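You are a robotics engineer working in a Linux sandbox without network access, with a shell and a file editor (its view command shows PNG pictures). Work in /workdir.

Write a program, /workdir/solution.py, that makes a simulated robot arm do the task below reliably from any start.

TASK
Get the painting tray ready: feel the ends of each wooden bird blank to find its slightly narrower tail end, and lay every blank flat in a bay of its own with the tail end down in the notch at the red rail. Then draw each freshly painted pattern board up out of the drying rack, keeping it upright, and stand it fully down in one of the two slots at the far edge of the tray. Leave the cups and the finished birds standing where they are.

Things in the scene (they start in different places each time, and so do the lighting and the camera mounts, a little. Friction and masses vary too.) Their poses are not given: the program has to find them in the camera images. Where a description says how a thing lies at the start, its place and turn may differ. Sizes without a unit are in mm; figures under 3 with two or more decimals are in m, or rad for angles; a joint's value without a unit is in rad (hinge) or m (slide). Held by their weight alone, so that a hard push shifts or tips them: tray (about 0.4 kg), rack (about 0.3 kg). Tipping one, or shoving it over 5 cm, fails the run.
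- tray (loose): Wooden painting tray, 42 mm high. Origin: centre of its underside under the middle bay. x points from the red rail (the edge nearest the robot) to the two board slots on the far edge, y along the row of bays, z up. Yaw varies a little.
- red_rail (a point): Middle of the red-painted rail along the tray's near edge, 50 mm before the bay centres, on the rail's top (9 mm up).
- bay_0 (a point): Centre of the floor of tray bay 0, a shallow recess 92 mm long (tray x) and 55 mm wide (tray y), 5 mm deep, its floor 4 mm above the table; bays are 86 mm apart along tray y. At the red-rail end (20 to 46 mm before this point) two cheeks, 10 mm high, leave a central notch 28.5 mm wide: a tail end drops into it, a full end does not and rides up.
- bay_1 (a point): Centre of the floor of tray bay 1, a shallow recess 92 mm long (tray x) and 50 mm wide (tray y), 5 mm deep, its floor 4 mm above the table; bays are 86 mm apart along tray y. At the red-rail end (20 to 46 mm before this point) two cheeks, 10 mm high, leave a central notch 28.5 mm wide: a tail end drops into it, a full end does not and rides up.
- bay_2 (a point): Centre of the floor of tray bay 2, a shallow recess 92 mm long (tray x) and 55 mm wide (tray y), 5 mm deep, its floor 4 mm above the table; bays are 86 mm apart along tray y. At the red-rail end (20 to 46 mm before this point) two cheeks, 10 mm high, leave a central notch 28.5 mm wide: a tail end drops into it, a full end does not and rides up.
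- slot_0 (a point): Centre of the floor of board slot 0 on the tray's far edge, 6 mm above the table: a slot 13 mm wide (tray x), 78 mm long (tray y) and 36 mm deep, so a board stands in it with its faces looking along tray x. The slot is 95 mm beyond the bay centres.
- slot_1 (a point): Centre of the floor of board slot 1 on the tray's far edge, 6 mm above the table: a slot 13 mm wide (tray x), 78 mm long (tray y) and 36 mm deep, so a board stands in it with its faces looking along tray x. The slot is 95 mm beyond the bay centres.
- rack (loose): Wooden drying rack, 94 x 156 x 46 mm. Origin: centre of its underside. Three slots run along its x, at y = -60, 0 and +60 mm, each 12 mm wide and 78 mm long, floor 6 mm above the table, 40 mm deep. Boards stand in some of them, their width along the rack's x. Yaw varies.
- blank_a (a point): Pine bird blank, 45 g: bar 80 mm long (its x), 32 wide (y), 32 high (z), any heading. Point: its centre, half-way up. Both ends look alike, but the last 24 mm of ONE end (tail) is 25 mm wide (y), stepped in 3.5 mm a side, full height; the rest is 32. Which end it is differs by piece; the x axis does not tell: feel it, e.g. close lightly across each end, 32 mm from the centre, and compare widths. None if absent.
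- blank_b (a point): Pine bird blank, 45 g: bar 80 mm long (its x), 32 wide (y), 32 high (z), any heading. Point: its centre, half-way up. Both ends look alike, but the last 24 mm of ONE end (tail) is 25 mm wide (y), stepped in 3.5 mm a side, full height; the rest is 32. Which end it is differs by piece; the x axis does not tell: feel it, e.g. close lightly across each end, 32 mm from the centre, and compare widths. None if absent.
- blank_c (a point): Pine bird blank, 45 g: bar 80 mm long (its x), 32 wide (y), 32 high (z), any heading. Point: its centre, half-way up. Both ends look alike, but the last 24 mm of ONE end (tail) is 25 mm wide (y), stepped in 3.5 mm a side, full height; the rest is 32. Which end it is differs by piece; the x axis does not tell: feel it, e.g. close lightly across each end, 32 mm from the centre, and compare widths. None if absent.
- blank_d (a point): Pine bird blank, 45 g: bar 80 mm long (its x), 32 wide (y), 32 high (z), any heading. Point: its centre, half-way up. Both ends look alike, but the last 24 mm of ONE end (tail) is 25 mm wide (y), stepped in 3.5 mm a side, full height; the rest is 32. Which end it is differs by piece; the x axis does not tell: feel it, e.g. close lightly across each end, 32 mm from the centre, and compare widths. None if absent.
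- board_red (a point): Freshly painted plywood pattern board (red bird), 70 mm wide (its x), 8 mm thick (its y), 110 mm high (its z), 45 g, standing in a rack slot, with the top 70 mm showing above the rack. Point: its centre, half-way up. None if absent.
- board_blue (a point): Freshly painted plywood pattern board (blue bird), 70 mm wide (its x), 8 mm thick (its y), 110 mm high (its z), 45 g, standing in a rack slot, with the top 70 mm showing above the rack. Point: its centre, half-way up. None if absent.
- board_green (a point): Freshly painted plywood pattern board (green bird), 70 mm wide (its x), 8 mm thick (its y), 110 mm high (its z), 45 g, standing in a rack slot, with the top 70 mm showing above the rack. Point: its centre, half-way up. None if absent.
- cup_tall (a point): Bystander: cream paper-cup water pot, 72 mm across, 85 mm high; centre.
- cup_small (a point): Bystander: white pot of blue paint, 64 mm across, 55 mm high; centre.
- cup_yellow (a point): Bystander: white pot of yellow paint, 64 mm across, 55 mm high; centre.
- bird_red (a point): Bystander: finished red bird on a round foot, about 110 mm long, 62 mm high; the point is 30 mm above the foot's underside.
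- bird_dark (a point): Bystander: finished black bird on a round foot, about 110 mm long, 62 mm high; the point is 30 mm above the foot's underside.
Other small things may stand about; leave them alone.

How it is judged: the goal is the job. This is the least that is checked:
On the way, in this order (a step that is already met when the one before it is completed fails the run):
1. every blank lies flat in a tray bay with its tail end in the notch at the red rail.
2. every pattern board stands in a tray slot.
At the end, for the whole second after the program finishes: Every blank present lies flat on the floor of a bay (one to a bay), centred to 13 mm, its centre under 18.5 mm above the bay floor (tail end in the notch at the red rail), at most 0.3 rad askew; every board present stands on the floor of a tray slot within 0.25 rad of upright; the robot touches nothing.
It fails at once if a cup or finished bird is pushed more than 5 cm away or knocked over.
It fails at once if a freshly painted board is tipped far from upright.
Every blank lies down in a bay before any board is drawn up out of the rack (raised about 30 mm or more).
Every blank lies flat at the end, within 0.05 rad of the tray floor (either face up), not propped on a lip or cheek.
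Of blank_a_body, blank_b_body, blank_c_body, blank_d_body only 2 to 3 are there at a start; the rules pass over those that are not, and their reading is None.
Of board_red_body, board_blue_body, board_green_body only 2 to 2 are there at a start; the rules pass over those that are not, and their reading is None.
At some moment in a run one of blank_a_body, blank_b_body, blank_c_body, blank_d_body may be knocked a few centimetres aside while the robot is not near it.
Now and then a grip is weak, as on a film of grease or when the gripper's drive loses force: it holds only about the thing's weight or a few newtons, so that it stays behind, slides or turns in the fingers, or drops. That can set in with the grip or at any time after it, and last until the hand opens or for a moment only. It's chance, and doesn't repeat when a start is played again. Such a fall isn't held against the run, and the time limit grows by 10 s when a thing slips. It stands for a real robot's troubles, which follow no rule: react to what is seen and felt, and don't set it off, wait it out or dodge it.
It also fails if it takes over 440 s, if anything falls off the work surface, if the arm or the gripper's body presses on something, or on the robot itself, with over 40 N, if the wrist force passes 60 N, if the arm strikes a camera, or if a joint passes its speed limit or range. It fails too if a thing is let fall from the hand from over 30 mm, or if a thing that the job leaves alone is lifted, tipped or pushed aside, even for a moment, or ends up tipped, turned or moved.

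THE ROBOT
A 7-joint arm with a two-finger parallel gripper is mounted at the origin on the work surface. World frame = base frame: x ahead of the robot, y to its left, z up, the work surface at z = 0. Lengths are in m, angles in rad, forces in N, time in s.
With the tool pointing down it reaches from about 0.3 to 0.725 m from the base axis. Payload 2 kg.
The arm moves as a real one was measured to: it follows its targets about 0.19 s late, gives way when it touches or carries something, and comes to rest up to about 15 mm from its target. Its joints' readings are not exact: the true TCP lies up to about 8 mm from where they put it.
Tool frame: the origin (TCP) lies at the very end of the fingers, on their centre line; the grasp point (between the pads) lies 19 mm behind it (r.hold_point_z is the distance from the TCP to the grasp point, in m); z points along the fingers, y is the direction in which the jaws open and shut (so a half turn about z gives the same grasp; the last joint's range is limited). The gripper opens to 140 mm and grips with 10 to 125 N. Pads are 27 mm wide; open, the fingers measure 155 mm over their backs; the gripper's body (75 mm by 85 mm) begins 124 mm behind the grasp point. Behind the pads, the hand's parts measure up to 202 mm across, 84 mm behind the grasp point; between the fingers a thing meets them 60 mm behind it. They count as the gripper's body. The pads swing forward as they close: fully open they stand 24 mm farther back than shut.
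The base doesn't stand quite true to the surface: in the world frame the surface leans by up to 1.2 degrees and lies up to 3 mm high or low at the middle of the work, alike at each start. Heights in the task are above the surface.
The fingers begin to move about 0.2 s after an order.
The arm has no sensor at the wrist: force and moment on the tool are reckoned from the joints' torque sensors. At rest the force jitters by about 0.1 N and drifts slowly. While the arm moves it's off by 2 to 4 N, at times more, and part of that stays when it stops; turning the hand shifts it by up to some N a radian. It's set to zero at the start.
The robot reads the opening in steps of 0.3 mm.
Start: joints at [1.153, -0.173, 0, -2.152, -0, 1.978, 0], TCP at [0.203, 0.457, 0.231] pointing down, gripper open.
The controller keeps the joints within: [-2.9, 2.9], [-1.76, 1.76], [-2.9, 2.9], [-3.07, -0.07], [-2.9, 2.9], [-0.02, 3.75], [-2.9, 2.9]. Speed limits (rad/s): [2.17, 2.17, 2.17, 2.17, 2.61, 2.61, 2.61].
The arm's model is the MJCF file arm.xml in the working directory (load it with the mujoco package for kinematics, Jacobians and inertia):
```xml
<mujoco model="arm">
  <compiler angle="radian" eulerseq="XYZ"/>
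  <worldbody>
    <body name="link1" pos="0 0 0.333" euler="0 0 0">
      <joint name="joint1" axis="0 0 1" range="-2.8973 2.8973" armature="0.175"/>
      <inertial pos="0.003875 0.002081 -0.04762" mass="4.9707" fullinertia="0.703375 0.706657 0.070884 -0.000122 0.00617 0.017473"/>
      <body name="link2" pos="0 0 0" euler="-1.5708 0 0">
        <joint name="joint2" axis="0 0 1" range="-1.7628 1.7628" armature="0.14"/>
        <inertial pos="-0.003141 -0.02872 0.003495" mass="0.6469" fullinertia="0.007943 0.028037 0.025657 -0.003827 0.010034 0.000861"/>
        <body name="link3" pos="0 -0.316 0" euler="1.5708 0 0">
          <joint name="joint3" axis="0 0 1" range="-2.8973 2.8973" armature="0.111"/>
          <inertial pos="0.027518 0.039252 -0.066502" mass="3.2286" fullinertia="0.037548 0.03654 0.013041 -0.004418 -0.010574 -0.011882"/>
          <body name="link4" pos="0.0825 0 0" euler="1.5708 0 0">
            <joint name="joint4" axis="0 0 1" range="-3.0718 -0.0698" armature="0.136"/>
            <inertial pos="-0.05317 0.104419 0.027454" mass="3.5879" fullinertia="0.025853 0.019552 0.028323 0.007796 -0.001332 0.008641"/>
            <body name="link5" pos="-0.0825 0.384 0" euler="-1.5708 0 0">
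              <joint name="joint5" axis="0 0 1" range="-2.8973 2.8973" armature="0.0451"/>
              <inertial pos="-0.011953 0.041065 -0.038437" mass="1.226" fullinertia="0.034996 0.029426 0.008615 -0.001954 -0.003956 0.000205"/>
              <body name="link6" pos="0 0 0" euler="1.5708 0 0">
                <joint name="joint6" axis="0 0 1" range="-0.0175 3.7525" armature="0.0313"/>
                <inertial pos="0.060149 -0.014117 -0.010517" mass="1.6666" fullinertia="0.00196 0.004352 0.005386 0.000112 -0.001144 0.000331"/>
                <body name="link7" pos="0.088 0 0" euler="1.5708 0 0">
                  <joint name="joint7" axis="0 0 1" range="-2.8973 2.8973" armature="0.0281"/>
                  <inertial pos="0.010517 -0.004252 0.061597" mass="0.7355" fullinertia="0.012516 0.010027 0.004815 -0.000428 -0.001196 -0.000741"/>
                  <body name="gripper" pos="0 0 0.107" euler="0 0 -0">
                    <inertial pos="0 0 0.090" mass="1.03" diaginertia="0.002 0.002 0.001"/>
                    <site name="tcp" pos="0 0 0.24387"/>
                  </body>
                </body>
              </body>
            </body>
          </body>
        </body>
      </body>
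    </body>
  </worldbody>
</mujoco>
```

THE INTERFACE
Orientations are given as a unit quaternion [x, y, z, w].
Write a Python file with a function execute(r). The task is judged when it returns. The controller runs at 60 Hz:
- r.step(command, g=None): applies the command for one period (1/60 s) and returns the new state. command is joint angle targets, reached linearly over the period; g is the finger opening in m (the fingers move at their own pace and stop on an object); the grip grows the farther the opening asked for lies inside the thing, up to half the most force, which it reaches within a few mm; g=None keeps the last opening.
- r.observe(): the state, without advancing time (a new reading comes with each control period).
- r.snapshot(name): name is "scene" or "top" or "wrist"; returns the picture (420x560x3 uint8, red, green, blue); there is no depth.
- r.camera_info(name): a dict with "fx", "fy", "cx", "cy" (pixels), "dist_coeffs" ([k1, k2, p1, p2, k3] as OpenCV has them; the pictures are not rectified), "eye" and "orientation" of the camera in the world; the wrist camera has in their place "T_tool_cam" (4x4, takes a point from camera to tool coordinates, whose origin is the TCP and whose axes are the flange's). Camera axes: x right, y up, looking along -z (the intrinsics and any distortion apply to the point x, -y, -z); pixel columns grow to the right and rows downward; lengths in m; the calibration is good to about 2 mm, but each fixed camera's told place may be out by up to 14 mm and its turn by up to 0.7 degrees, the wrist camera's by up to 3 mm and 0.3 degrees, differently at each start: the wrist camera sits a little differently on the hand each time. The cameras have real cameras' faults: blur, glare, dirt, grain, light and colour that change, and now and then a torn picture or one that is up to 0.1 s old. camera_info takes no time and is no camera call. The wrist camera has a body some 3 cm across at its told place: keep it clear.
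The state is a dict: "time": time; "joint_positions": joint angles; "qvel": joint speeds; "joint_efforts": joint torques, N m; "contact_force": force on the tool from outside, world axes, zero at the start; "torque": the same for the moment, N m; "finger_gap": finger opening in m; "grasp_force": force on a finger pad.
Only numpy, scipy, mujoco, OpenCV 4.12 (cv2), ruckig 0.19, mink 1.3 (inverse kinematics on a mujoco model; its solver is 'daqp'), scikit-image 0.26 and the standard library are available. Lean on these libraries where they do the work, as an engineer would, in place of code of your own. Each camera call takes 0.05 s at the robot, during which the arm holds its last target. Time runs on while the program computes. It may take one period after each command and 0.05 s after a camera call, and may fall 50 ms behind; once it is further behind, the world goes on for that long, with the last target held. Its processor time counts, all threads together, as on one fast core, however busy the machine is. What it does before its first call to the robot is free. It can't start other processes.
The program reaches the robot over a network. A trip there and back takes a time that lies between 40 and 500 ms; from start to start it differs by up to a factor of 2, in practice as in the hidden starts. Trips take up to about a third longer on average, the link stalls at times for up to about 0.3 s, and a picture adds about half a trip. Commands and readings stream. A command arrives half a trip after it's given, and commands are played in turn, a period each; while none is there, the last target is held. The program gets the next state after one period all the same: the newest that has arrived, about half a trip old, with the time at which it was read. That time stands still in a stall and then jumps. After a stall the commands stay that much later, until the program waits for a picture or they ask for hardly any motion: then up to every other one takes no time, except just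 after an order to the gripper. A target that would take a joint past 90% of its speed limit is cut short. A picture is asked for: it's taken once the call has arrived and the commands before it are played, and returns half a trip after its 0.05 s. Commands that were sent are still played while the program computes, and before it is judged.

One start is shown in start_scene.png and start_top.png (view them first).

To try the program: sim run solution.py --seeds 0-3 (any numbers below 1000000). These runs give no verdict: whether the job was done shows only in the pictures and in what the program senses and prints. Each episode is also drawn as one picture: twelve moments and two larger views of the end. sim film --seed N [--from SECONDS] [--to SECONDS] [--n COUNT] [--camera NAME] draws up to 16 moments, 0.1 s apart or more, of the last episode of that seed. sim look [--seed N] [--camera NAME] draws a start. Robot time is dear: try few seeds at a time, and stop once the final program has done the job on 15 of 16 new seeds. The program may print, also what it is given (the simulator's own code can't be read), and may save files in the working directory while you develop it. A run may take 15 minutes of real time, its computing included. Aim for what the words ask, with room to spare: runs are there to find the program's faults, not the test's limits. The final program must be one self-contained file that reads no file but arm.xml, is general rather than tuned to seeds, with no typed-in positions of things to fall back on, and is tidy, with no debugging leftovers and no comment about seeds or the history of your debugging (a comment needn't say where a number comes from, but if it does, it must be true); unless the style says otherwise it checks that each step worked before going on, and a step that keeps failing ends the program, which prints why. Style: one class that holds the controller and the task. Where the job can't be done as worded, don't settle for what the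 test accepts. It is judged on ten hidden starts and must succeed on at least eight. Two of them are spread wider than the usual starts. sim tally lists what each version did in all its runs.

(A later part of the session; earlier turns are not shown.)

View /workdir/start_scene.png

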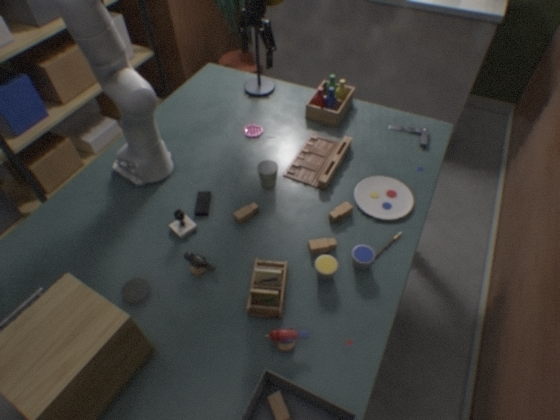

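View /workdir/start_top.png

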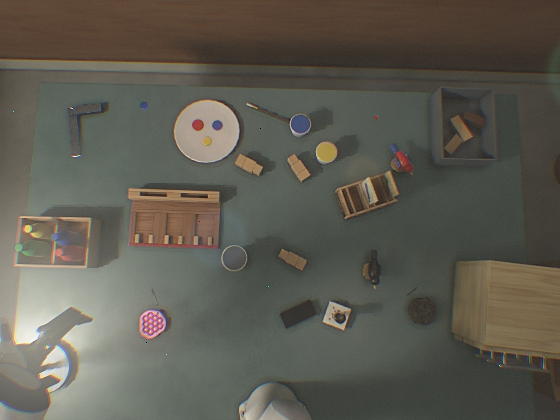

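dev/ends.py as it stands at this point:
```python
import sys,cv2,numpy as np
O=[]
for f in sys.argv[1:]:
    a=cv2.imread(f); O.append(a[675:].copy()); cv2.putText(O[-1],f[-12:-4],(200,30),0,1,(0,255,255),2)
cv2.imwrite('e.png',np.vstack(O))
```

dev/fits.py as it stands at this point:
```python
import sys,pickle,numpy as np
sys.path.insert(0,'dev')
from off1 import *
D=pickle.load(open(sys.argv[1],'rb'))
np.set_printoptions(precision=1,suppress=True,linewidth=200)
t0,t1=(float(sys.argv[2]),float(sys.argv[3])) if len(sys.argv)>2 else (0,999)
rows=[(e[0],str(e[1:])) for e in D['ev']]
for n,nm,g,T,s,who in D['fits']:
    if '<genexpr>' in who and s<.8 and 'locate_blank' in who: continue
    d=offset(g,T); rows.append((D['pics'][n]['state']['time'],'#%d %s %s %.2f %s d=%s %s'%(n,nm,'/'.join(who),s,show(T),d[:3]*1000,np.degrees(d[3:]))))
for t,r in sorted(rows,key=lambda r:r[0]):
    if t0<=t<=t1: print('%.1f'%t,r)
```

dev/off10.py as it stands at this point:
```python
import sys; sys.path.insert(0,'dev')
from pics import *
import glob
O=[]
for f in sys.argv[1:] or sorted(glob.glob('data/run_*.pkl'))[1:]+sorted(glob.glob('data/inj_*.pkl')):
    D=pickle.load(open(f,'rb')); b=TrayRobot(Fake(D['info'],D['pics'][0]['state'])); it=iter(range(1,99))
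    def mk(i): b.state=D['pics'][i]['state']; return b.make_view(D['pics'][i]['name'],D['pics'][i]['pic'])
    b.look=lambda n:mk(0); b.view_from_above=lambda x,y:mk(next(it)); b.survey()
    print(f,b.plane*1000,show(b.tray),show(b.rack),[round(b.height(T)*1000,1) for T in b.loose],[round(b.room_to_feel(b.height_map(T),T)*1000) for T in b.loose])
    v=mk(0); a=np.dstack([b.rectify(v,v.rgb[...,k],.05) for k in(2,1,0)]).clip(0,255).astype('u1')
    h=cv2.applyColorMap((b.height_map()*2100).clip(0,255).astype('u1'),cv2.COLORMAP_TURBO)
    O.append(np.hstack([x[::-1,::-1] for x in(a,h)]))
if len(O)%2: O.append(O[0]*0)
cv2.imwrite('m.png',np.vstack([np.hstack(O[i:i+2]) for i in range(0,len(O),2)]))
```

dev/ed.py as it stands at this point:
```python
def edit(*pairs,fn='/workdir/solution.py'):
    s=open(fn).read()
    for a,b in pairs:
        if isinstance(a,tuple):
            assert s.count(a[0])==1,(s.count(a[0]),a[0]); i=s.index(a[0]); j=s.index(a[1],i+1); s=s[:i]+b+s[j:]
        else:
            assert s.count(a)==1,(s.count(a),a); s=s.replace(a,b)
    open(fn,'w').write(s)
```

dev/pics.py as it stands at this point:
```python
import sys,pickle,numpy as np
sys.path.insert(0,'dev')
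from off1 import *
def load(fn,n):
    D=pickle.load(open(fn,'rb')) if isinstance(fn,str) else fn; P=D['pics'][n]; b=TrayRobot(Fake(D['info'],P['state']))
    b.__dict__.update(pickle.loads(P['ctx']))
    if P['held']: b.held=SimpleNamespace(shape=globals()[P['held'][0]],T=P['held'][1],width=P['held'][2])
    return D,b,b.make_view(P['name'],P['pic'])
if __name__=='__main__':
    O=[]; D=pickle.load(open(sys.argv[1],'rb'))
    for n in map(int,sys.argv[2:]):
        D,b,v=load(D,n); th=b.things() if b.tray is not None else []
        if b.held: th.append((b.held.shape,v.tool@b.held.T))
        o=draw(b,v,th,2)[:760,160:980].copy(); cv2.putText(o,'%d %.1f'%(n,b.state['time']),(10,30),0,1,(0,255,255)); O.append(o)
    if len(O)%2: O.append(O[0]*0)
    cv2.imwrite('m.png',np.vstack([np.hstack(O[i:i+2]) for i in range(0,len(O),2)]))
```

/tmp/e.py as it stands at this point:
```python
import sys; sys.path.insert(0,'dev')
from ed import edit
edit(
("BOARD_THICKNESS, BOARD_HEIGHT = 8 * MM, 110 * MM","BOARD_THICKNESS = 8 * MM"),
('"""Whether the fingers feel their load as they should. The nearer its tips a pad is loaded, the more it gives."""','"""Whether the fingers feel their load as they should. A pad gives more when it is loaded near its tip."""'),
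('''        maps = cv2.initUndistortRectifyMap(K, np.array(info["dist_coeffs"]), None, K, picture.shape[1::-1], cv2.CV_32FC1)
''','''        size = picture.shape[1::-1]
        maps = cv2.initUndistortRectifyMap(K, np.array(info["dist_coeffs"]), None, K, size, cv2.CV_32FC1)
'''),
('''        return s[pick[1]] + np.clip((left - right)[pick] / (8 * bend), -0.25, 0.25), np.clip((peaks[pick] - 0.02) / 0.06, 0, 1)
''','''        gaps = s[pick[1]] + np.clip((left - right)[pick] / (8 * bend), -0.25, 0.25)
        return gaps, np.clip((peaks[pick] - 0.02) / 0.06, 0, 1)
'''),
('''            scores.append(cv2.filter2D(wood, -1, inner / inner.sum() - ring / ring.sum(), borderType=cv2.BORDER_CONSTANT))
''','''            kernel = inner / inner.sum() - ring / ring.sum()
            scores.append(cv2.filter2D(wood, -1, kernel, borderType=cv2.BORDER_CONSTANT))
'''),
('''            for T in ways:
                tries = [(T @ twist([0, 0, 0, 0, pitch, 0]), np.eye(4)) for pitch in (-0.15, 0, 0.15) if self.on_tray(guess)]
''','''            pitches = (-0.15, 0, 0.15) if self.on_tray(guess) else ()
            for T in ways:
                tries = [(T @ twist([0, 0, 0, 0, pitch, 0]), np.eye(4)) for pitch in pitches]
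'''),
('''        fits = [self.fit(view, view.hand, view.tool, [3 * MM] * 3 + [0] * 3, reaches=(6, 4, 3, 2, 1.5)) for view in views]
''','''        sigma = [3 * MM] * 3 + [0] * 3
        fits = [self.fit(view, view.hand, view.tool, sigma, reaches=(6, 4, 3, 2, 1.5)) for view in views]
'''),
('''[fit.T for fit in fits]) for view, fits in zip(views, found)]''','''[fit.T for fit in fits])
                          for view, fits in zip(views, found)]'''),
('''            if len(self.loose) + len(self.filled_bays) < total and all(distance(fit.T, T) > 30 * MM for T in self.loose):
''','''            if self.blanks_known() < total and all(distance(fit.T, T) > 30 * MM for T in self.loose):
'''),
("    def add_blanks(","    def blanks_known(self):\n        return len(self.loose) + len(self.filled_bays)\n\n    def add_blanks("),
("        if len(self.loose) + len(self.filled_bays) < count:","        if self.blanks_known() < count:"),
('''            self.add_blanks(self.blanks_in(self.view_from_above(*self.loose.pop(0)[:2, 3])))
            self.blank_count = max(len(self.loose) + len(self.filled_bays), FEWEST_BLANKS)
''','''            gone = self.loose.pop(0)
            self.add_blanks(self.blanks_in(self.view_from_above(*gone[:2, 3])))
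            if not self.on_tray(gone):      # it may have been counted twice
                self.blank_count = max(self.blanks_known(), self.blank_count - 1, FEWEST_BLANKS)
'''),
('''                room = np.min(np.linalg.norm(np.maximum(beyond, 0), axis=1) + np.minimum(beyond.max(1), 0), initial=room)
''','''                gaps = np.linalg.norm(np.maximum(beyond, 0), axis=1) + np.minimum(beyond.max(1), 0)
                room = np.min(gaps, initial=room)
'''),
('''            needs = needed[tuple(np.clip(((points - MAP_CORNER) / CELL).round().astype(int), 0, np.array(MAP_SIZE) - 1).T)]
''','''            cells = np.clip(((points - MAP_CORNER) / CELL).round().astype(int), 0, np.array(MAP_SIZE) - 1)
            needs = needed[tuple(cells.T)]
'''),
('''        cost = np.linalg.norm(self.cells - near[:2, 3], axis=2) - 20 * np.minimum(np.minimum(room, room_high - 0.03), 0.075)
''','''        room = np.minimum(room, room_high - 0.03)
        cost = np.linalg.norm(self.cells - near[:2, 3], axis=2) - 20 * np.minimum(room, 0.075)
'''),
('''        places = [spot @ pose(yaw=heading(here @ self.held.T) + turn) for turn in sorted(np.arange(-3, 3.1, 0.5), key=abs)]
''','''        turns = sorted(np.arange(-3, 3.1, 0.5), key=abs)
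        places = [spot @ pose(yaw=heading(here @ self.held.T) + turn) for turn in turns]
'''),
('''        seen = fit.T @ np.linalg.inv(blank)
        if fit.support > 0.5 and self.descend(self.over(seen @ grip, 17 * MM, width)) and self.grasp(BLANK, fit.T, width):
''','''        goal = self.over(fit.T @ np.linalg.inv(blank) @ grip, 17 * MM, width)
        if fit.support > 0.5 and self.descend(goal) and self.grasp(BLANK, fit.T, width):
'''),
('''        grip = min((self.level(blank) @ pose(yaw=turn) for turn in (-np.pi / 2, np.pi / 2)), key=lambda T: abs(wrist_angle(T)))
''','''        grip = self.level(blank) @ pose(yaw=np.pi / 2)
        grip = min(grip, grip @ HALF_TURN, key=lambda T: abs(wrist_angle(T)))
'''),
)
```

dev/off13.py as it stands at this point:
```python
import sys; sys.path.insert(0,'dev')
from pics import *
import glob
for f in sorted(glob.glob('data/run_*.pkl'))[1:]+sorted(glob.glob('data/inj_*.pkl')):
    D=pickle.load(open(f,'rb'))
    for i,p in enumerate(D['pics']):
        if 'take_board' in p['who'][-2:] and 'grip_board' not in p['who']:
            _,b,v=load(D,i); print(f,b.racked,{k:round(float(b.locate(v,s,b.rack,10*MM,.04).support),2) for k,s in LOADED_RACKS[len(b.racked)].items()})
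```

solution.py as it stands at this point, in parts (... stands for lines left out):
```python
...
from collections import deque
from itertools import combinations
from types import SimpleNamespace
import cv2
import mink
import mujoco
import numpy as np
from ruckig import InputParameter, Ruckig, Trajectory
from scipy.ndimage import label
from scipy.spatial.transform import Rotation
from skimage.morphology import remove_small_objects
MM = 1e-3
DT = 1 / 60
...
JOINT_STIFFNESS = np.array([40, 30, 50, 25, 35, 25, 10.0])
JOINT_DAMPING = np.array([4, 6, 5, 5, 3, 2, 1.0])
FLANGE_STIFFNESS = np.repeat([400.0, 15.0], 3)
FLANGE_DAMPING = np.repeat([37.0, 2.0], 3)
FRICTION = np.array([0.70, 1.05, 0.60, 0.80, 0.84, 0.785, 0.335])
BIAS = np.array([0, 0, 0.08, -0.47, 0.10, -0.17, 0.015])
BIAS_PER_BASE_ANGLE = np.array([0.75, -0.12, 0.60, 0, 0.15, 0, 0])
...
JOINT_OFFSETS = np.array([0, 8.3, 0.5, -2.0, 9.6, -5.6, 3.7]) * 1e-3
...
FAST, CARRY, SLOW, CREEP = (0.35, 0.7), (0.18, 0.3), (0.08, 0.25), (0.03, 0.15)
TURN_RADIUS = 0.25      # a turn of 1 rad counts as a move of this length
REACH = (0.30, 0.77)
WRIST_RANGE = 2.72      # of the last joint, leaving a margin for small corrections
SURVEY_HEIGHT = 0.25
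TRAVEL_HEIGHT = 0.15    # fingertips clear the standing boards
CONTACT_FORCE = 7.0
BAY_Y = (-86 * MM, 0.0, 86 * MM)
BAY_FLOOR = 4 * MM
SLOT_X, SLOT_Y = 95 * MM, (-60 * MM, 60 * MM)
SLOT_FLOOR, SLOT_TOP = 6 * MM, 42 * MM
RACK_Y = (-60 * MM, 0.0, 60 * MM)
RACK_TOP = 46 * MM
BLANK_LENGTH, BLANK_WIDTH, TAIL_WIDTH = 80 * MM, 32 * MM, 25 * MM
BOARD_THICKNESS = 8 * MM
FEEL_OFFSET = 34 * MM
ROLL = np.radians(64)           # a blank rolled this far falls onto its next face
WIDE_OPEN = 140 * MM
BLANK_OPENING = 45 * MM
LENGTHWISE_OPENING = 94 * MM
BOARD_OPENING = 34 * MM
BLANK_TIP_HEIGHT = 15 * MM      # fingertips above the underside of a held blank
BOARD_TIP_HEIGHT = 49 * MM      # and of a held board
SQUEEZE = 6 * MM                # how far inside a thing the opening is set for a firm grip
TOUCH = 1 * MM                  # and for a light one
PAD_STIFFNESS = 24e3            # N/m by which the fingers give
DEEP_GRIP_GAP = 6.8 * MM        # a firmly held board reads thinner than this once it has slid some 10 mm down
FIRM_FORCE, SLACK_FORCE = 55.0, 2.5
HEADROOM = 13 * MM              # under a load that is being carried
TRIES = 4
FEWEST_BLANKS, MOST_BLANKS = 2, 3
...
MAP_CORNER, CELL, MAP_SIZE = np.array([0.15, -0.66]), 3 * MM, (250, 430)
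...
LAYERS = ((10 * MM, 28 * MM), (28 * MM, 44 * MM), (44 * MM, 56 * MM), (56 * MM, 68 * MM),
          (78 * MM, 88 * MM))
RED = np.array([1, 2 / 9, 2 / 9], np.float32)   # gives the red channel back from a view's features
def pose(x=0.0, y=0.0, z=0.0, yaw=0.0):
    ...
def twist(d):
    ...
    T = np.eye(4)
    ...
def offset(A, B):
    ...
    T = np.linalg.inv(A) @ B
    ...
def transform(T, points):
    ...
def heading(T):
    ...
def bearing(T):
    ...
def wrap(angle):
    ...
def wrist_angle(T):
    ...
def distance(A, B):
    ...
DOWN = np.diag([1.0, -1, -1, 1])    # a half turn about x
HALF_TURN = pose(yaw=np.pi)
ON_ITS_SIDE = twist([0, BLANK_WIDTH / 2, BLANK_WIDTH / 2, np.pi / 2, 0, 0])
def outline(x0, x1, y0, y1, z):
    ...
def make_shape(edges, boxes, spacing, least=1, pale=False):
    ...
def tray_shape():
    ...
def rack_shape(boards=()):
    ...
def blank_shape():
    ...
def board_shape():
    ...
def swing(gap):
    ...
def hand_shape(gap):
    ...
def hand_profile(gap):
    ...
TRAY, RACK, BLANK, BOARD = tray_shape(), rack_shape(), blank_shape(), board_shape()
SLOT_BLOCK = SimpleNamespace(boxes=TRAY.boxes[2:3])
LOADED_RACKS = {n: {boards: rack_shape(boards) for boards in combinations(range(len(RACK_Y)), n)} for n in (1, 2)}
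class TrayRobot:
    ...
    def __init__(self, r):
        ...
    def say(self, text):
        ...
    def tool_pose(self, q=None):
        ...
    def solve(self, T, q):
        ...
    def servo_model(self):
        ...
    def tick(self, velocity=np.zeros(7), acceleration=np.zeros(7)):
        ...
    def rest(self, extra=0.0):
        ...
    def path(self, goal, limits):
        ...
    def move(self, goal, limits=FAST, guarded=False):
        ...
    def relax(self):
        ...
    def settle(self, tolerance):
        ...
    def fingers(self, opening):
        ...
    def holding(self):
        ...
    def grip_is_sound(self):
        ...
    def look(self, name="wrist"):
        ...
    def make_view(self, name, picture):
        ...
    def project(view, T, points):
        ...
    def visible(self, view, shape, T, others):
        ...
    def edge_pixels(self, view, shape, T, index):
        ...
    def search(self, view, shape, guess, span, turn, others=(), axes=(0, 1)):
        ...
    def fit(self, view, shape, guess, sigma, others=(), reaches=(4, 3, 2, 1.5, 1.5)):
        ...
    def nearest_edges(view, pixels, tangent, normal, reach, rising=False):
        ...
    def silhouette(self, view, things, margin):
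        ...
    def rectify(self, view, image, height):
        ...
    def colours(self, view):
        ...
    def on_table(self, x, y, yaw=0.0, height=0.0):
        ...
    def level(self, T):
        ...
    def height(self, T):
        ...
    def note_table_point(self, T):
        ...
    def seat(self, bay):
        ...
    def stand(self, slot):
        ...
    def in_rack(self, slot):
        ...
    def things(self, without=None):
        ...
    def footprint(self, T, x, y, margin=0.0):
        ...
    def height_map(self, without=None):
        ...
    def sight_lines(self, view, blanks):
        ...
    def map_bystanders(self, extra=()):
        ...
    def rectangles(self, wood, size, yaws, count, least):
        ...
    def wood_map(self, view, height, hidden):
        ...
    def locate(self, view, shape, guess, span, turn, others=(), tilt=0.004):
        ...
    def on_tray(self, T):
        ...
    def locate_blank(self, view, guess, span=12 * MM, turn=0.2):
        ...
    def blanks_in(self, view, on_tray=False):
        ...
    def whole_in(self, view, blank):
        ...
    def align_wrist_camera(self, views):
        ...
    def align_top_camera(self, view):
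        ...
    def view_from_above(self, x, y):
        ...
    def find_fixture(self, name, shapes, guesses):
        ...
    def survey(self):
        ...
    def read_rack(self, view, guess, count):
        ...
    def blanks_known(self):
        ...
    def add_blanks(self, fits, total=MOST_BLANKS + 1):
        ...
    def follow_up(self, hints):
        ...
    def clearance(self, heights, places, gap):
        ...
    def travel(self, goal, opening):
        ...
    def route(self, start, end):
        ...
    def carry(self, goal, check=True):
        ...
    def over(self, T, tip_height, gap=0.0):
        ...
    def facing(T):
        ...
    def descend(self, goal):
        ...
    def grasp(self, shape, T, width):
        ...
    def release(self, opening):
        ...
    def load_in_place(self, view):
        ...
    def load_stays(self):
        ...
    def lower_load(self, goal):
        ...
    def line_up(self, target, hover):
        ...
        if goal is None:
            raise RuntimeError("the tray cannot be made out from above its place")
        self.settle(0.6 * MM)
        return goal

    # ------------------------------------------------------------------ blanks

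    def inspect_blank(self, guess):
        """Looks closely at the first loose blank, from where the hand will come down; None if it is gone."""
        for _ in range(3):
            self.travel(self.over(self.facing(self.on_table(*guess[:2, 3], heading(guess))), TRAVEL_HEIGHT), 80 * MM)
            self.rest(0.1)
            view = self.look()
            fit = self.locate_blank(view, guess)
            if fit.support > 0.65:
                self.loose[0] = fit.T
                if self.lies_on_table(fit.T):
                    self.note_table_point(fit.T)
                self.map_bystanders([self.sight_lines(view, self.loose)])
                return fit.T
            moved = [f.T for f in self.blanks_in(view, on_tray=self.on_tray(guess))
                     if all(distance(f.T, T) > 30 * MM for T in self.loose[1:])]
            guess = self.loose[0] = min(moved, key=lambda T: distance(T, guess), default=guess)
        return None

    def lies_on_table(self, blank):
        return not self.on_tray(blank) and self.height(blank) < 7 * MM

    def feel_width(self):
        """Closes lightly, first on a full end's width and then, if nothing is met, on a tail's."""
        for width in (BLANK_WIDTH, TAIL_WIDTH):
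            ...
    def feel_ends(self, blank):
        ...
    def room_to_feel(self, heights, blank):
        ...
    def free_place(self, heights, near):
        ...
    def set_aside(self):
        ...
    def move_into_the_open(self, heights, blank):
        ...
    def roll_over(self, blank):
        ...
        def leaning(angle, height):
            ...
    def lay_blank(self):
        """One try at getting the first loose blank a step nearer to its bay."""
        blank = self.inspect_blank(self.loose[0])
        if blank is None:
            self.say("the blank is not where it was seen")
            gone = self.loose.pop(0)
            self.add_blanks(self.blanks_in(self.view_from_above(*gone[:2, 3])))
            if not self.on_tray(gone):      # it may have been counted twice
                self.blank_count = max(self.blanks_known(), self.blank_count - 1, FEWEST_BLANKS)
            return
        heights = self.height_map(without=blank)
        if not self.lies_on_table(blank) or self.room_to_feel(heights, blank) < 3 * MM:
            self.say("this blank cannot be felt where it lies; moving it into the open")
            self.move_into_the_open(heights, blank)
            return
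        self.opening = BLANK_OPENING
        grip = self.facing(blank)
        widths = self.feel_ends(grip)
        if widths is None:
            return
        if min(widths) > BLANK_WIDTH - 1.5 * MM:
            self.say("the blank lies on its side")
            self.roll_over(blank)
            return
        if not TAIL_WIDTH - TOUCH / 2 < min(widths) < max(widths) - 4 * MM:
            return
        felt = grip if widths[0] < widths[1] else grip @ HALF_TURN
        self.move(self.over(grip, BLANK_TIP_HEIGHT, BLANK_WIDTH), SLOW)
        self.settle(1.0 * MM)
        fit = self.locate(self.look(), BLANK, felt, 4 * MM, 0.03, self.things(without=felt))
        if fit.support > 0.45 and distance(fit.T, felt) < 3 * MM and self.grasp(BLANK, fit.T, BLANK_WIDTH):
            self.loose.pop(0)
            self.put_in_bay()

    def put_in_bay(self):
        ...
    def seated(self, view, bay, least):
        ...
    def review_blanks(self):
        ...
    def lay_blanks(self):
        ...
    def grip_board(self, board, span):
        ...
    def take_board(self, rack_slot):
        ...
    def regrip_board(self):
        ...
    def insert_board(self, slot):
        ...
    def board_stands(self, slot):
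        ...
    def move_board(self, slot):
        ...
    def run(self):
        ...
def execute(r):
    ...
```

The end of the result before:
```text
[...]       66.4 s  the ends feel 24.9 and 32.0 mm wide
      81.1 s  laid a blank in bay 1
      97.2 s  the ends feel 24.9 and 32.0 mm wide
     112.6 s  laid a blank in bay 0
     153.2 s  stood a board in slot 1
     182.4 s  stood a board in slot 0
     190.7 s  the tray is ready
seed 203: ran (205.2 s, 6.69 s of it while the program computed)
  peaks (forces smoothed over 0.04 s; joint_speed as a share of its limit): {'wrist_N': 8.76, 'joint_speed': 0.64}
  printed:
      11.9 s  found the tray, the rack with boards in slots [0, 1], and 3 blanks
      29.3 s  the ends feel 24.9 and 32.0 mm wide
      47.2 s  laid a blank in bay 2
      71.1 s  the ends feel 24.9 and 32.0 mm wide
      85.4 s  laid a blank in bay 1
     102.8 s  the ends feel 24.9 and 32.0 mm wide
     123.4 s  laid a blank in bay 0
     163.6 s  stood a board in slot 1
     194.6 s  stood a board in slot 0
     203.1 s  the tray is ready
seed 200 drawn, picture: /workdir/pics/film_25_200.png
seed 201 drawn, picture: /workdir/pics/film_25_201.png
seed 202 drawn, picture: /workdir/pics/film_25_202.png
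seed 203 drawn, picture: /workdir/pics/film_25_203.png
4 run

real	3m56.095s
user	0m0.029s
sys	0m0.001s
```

```bash
cd /workdir && python dev/ends.py pics/film_25_20[0-3].png; python dev/fits.py data/run_922511343.pkl 0 15 | grep BLANK | awk '$5>0.69' | cut -c1-150;  python dev/off10.py | grep found; python dev/off10.py data/run_922511343.pkl >/dev/null
```

View /workdir/e.png

View /workdir/pics/film_25_201.png

```text
0.5 #0 BLANK locate_blank/<genexpr>/locate 0.90 [ 648.5 -171.7   -4.3  -16.1   -0.2    0.6] d=[-2.1  0.4  0.7] [-0.  -0.  -1.8]
0.5 #0 BLANK locate_blank/<genexpr>/locate 0.84 [494.1  97.3  -3.1  26.5  -0.2   0.7] d=[-1.6 -1.5 -0.6] [ 0.  -0.   6.5]
0.5 #0 BLANK locate_blank/<genexpr>/locate 0.99 [ 494.7   97.4   -3.7 -158.3   -0.2    0.7] d=[-1.  -0.4 -1.2] [-0.   0.   1.7]
0.5 #0 BLANK locate_blank/<genexpr>/locate 0.98 [ 705.1   85.8   -1.1 -163.9   -0.1    0.6] d=[1.2 0.3 1. ] [-0. -0. -1.]
4.1 #1 BLANK locate_blank/<genexpr>/locate 0.99 [ 494.5   94.4   -6.2 -160.7   -0.2    0.5] d=[ 1.2  1.2 -3.7] [ 0.2 -0.  -0.7]
8.0 #2 BLANK locate_blank/<genexpr>/locate 0.93 [ 494.3   97.    -4.  -159.9   -0.2    0.6] d=[ 0.3  0.9 -1.5] [0.  0.  0.1]
8.0 #2 BLANK locate_blank/<genexpr>/locate 0.91 [ 705.5   85.9   -2.8 -164.    -0.2    0.5] d=[-0.4 -0.3 -0.7] [ 0.1 -0.   1.7]
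8.0 #2 BLANK locate_blank/<genexpr>/locate 0.88 [ 648.6 -171.5   -6.5  -15.2   -0.2    0.5] d=[-0.2 -1.1 -1.5] [-0.1 -0.1 -0.9]
11.2 #3 BLANK locate_blank/<genexpr>/locate 0.86 [ 647.9 -171.9   -8.   -14.9   -0.1    0.5] d=[ 0.1 -0.9 -3. ] [-0.1 -0.  -0.6]
11.2 #3 BLANK locate_blank/<genexpr>/locate 0.81 [ 523.5  129.1   -3.3 -160.    -0.2    0.7] d=[ 0.5  0.4 -1.3] [-0.1  0.  -0. ]
  12.7 s  found the tray, the rack with boards in slots [0, 1], and 3 blanks
  11.6 s  found the tray, the rack with boards in slots [1, 2], and 3 blanks
  11.6 s  found the tray, the rack with boards in slots [1, 2], and 3 blanks
  13.2 s  found the tray, the rack with boards in slots [0, 2], and 3 blanks
  11.8 s  found the tray, the rack with boards in slots [0, 1], and 3 blanks
  12.8 s  found the tray, the rack with boards in slots [1, 2], and 3 blanks
  13.6 s  found the tray, the rack with boards in slots [0, 2], and 3 blanks
  13.1 s  found the tray, the rack with boards in slots [0, 2], and 2 blanks
  12.6 s  found the tray, the rack with boards in slots [0, 2], and 2 blanks
  14.8 s  found the tray, the rack with boards in slots [0, 2], and 4 blanks
  14.0 s  found the tray, the rack with boards in slots [1, 2], and 2 blanks
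  13.4 s  found the tray, the rack with boards in slots [0, 2], and 3 blanks
  12.9 s  found the tray, the rack with boards in slots [0, 1], and 3 blanks
  12.0 s  found the tray, the rack with boards in slots [0, 1], and 3 blanks
  13.1 s  found the tray, the rack with boards in slots [1, 2], and 2 blanks
  12.4 s  found the tray, the rack with boards in slots [1, 2], and 2 blanks
```

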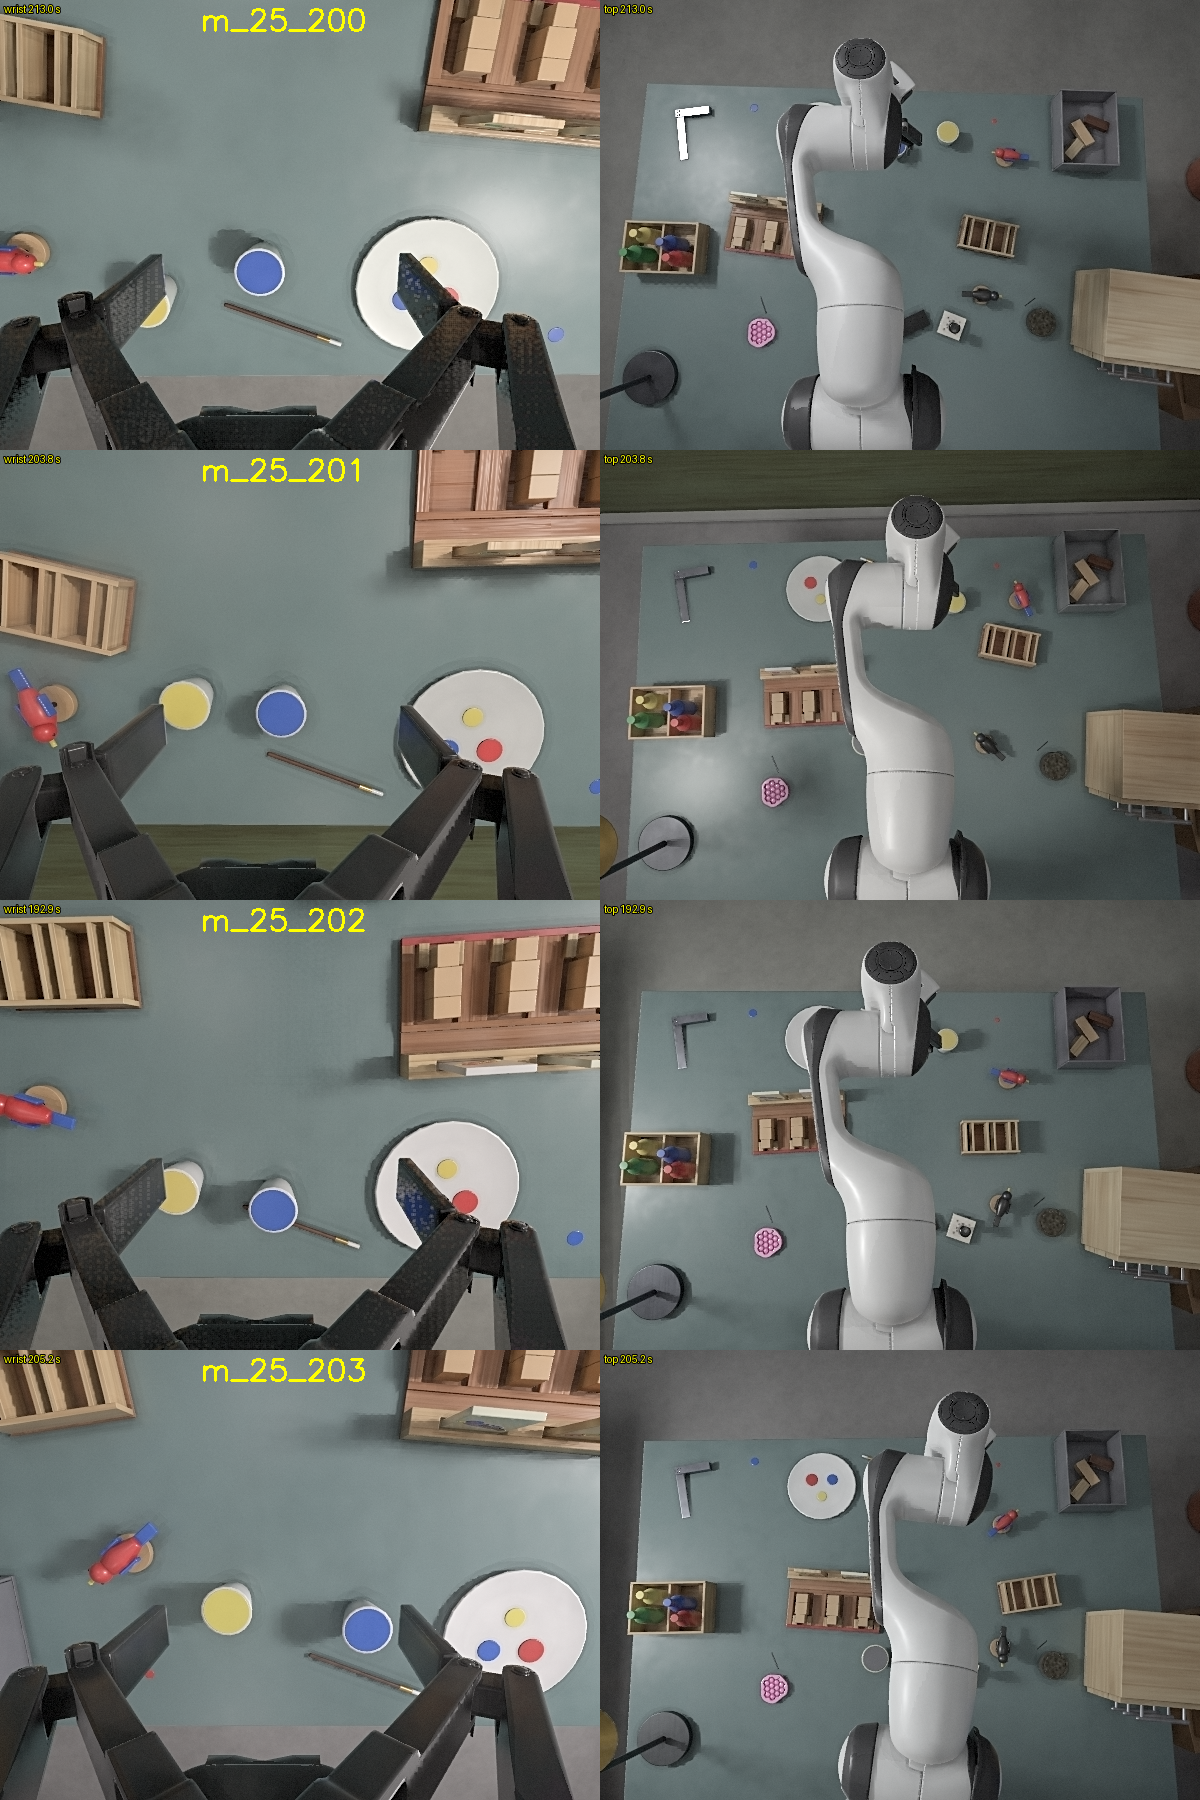

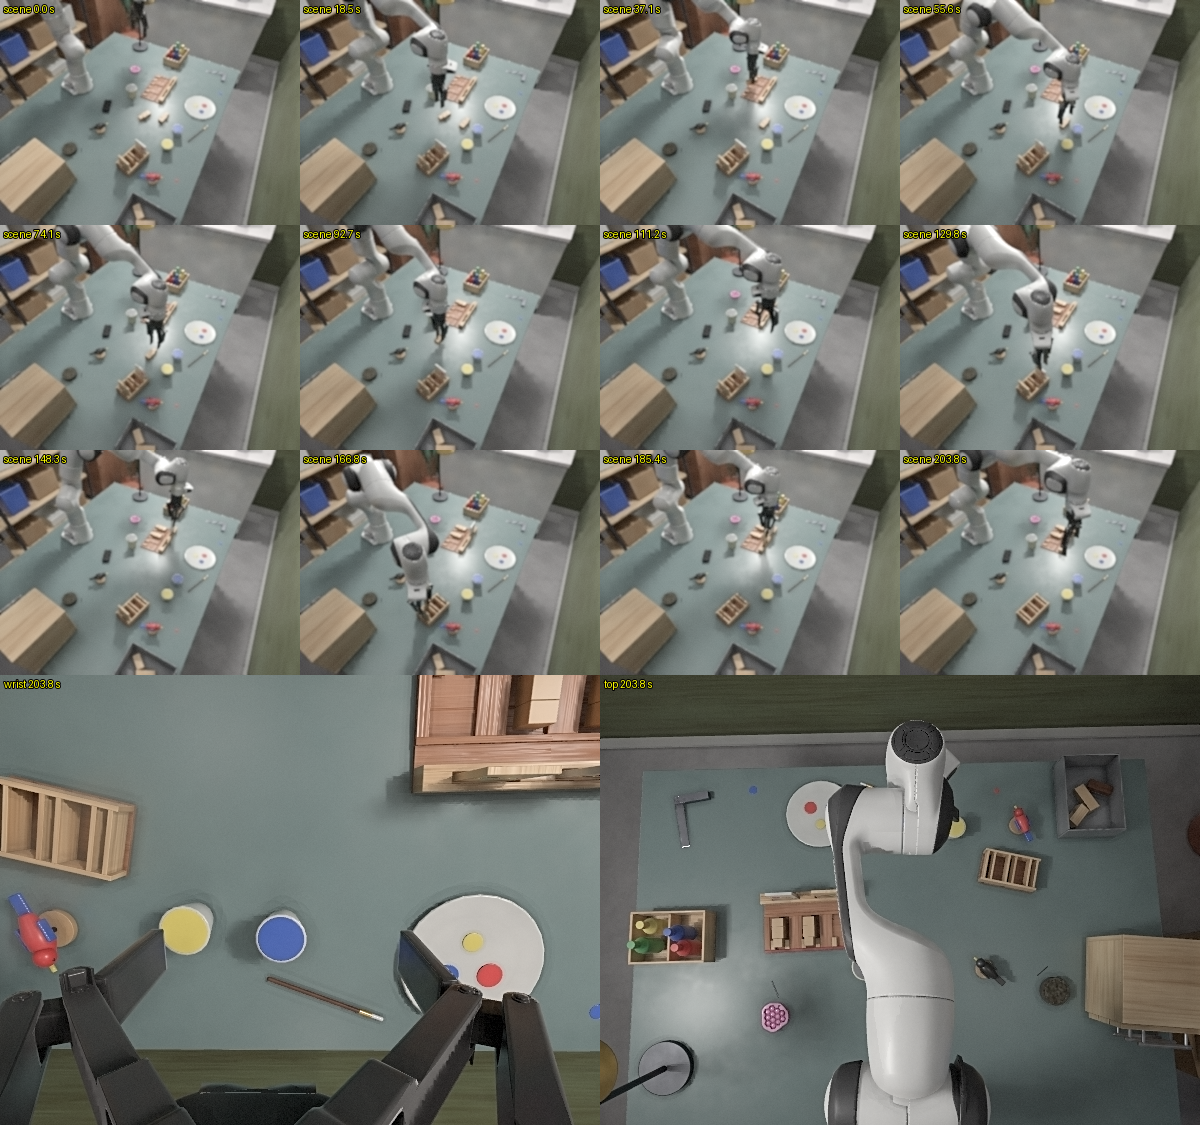

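```bash
cd /workdir && cat > /tmp/e.py <<'E'
import sys; sys.path.insert(0,'dev')
from ed import edit
edit(
('''                    self.note_table_point(fit.T)
                self.map_bystanders(''','''                    self.note_table_point(fit.T)
                self.revise_neighbours(view)
                self.map_bystanders('''),
('''    def lies_on_table(''','''    def revise_neighbours(self, view):
        """Brings the other loose blanks up to date with a close picture, since one may have been knocked."""
        known = self.blanks_known()
        table = self.colours(view)[1] & ~self.silhouette(view, [(view.hand, view.tool)], 3)

        def vanished(T):
            place = self.silhouette(view, [(BLANK, T)], 0)
            return self.lies_on_table(T) and table[place].sum() > 0.3 * place.sum() + 200

        self.loose[1:] = [T for T in self.loose[1:] if not vanished(T)]
        fits = self.blanks_in(view)
        self.loose[1:] = [T for T in self.loose[1:] if all(distance(T, fit.T) > 30 * MM for fit in fits)]
        self.add_blanks(fits)
        self.recount(known)

    def recount(self, known):
        """Corrects the number of blanks after a fresh look, given how many were known before it."""
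        self.blank_count = max(self.blank_count + self.blanks_known() - known, FEWEST_BLANKS)

    def lies_on_table('''),
('''            gone = self.loose.pop(0)
''','''            known, gone = self.blanks_known(), self.loose.pop(0)
'''),
("self.blank_count = max(self.blanks_known(), self.blank_count - 1, FEWEST_BLANKS)","self.recount(known)"),
("self.blank_count = max(self.blank_count + self.blanks_known() - known, FEWEST_BLANKS)","self.blank_count = max(self.blank_count - max(known - self.blanks_known(), 0), FEWEST_BLANKS)"),
('"""Corrects the number of blanks after a fresh look, given how many were known before it."""','"""Expects fewer blanks if a fresh look leaves fewer than were known before it."""'),
)
E
python /tmp/e.py
cat > dev/off14.py <<'E'
import sys,time; sys.path.insert(0,'dev')
from pics import *
import glob
for f in sorted(glob.glob('data/run_*.pkl'))[2:]+sorted(glob.glob('data/inj_*.pkl')):
    D=pickle.load(open(f,'rb'))
    for i,p in enumerate(D['pics']):
        if p['who'][-1]=='inspect_blank':
            _,b,v=load(D,i); fit=b.locate_blank(v,b.loose[0])
            if fit.support<.65: continue
            b.loose[0]=fit.T; old=list(b.loose); tb=b.colours(v)[1]&~b.silhouette(v,[(v.hand,v.tool)],3)
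            fr=[(int(m.sum()),round(float(tb[m].sum()/max(m.sum(),1)),2)) for m in (b.silhouette(v,[(BLANK,T)],0) for T in old)]
            t=time.process_time(); b.revise_neighbours(v)
            print(f[-13:-4],i,fr,len(old),len(b.loose),[round(min(distance(T,o) for o in old)*1000) for T in b.loose[1:]],'%.2f'%(time.process_time()-t))
E
python dev/off14.py
```

```text
922343777 5 [(2437, 0.0), (3917, 0.16), (0, 0.0)] 3 3 [0, 9] 0.29
922343777 11 [(2474, 0.0), (3790, 0.17)] 2 2 [8] 0.34
922343777 17 [(2422, 0.0)] 1 1 [] 0.37
922367068 5 [(2445, 0.0), (2929, 0.07), (382, 0.0)] 3 3 [0, 0] 0.33
922367068 11 [(2395, 0.0), (828, 0.0)] 2 2 [0] 0.36
922367068 17 [(2494, 0.0)] 1 1 [] 0.27
922367068 20 [(2458, 0.0)] 1 1 [] 0.38
922374016 5 [(2435, 0.0), (3652, 0.24), (2778, 0.11)] 3 3 [10, 8] 0.58
922374016 10 [(2465, 0.0), (2743, 0.08)] 2 2 [0] 0.26
922374016 15 [(2454, 0.0)] 1 1 [] 0.39
922375649 5 [(2431, 0.0), (2635, 0.08), (3113, 0.05)] 3 3 [0, 0] 0.31
922375649 10 [(2421, 0.0), (3542, 1.0)] 2 2 [44] 0.35
922375649 16 [(2463, 0.0)] 1 1 [] 0.27
922382950 5 [(2475, 0.0), (3199, 0.12), (3072, 0.09)] 3 3 [0, 9] 0.44
922382950 11 [(2491, 0.01), (1270, 0.19)] 2 3 [0, 75] 0.45
922382950 18 [(2446, 0.01)] 1 1 [] 0.51
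922492589 5 [(2392, 0.0), (2640, 0.01), (2772, 0.75)] 3 2 [3] 0.34
922492589 14 [(2448, 0.0)] 1 1 [] 0.42
922492589 16 [(2448, 0.0)] 1 1 [] 0.42
922499789 5 [(2413, 0.0), (3087, 0.02)] 2 2 [4] 0.46
922499789 10 [(2394, 0.0)] 1 1 [] 0.27
922499789 12 [(2422, 0.0)] 1 1 [] 0.36
922499917 5 [(2452, 0.0), (2890, 0.0)] 2 2 [1] 0.35
922499917 7 [(2448, 0.0), (3241, 0.83)] 2 2 [46] 0.40
922499917 13 [(2418, 0.0)] 1 1 [] 0.37
922511343 6 [(2388, 0.0), (2450, 0.0), (186, 0.06)] 3 3 [0, 0] 0.26
922511343 11 [(2419, 0.0), (3833, 0.0)] 2 2 [1] 0.38
922511343 13 [(2422, 0.0), (3453, 0.0)] 2 2 [0] 0.39
922511343 18 [(2464, 0.0)] 1 1 [] 0.29
922511343 20 [(2470, 0.0)] 1 1 [] 0.20
922541443 5 [(2426, 0.0), (3262, 0.0)] 2 2 [0] 0.40
922541443 10 [(2436, 0.0)] 1 1 [] 0.31
922542606 5 [(2392, 0.0), (2640, 0.01), (2798, 0.74)] 3 2 [3] 0.32
922542606 14 [(2390, 0.0)] 1 1 [] 0.38
922542606 16 [(2445, 0.0)] 1 1 [] 0.37
922543173 5 [(2396, 0.0), (3551, 0.0), (0, 0.0)] 3 3 [0, 1] 0.40
922543173 10 [(2407, 0.0), (2809, 0.01)] 2 2 [2] 0.31
922543173 15 [(2452, 0.0)] 1 1 [] 0.28
922544029 5 [(2433, 0.0), (3941, 0.0), (3255, 0.0)] 3 3 [0, 0] 0.47
922544029 11 [(2434, 0.0), (2750, 0.0)] 2 2 [0] 0.36
922544029 13 [(2399, 0.0), (2969, 0.0)] 2 2 [1] 0.38
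922544029 17 [(2479, 0.0)] 1 1 [] 0.28
922441433 5 [(2466, 0.0), (2990, 0.17)] 2 2 [11] 0.45
922441433 6 [(2458, 0.01), (3028, 0.17)] 2 2 [0] 0.49
922441433 7 [(2437, 0.01), (3031, 0.14)] 2 2 [0] 0.44
922441433 12 [(2499, 0.0)] 1 1 [] 0.25
922444237 5 [(2453, 0.0), (2436, 0.06)] 2 2 [0] 0.22
922444237 13 [(2570, 0.0), (3204, 0.0)] 2 2 [0] 0.23
922444237 15 [(2487, 0.0), (2294, 0.09)] 2 2 [9] 0.28
922444237 20 [(2563, 0.0)] 1 1 [] 0.21
922444237 22 [(2517, 0.0)] 1 1 [] 0.31
```

```bash
cd /workdir && md5sum solution.py; sim run solution.py --seeds 300-303 | tee dev/f1.txt; python dev/ends.py $(grep -o '/workdir/pics/.*png' dev/f1.txt)
```

View /workdir/e.png

```text
6a17cf220ee5a65b1549a065f9f63c72  solution.py
seed 300: ran (71.23 s, 4.25 s of it while the program computed)
  peaks (forces smoothed over 0.04 s; joint_speed as a share of its limit): {'wrist_N': 5.39, 'joint_speed': 0.69}
  printed:
      12.0 s  found the tray, the rack with boards in slots [0, 1], and 2 blanks
      29.6 s  the ends feel 24.9 and 32.0 mm wide
      47.9 s  laid a blank in bay 2
      64.6 s  the ends feel 24.9 and 32.0 mm wide
      69.7 s  stopped: the arm cannot reach [0.494 0.061 0.039]
seed 301: ran (214.98 s, 8.62 s of it while the program computed)
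  peaks (forces smoothed over 0.04 s; joint_speed as a share of its limit): {'wrist_N': 10.98, 'joint_speed': 0.64}
  printed:
      12.2 s  found the tray, the rack with boards in slots [0, 2], and 3 blanks
      31.6 s  the ends feel 24.9 and 32.0 mm wide
      48.3 s  laid a blank in bay 2
      64.8 s  the ends feel 24.9 and 32.0 mm wide
      80.5 s  laid a blank in bay 1
      84.8 s  this blank cannot be felt where it lies; moving it into the open
     119.6 s  the ends feel 24.9 and 32.0 mm wide
     135.9 s  laid a blank in bay 0
     175.5 s  stood a board in slot 1
     204.6 s  stood a board in slot 0
     212.8 s  the tray is ready
seed 302: ran (235.42 s, 8.47 s of it while the program computed)
  peaks (forces smoothed over 0.04 s; joint_speed as a share of its limit): {'wrist_N': 7.01, 'joint_speed': 0.72}
  printed:
      14.2 s  found the tray, the rack with boards in slots [0, 2], and 3 blanks
      34.8 s  the ends feel 24.9 and 32.0 mm wide
      56.5 s  laid a blank in bay 2
      76.6 s  the ends feel 24.9 and 32.0 mm wide
      97.8 s  laid a blank in bay 1
     118.8 s  the ends feel 24.9 and 32.0 mm wide
     138.2 s  laid a blank in bay 0
     185.6 s  stood a board in slot 1
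     223.4 s  stood a board in slot 0
     233.0 s  the tray is ready
seed 303: ran (221.8 s, 7.17 s of it while the program computed)
  peaks (forces smoothed over 0.04 s; joint_speed as a share of its limit): {'wrist_N': 7.8, 'joint_speed': 0.65}
  printed:
      13.8 s  found the tray, the rack with boards in slots [1, 2], and 3 blanks
      36.1 s  the ends feel 24.9 and 32.0 mm wide
      55.7 s  laid a blank in bay 2
      75.6 s  the ends feel 24.9 and 32.0 mm wide
      91.0 s  laid a blank in bay 1
     110.8 s  the ends feel 24.9 and 32.0 mm wide
     128.7 s  laid a blank in bay 0
     175.8 s  stood a board in slot 1
     210.1 s  stood a board in slot 0
     219.7 s  the tray is ready
seed 300 drawn, picture: /workdir/pics/film_29_300.png
seed 301 drawn, picture: /workdir/pics/film_29_301.png
seed 302 drawn, picture: /workdir/pics/film_29_302.png
seed 303 drawn, picture: /workdir/pics/film_29_303.png
4 run
```

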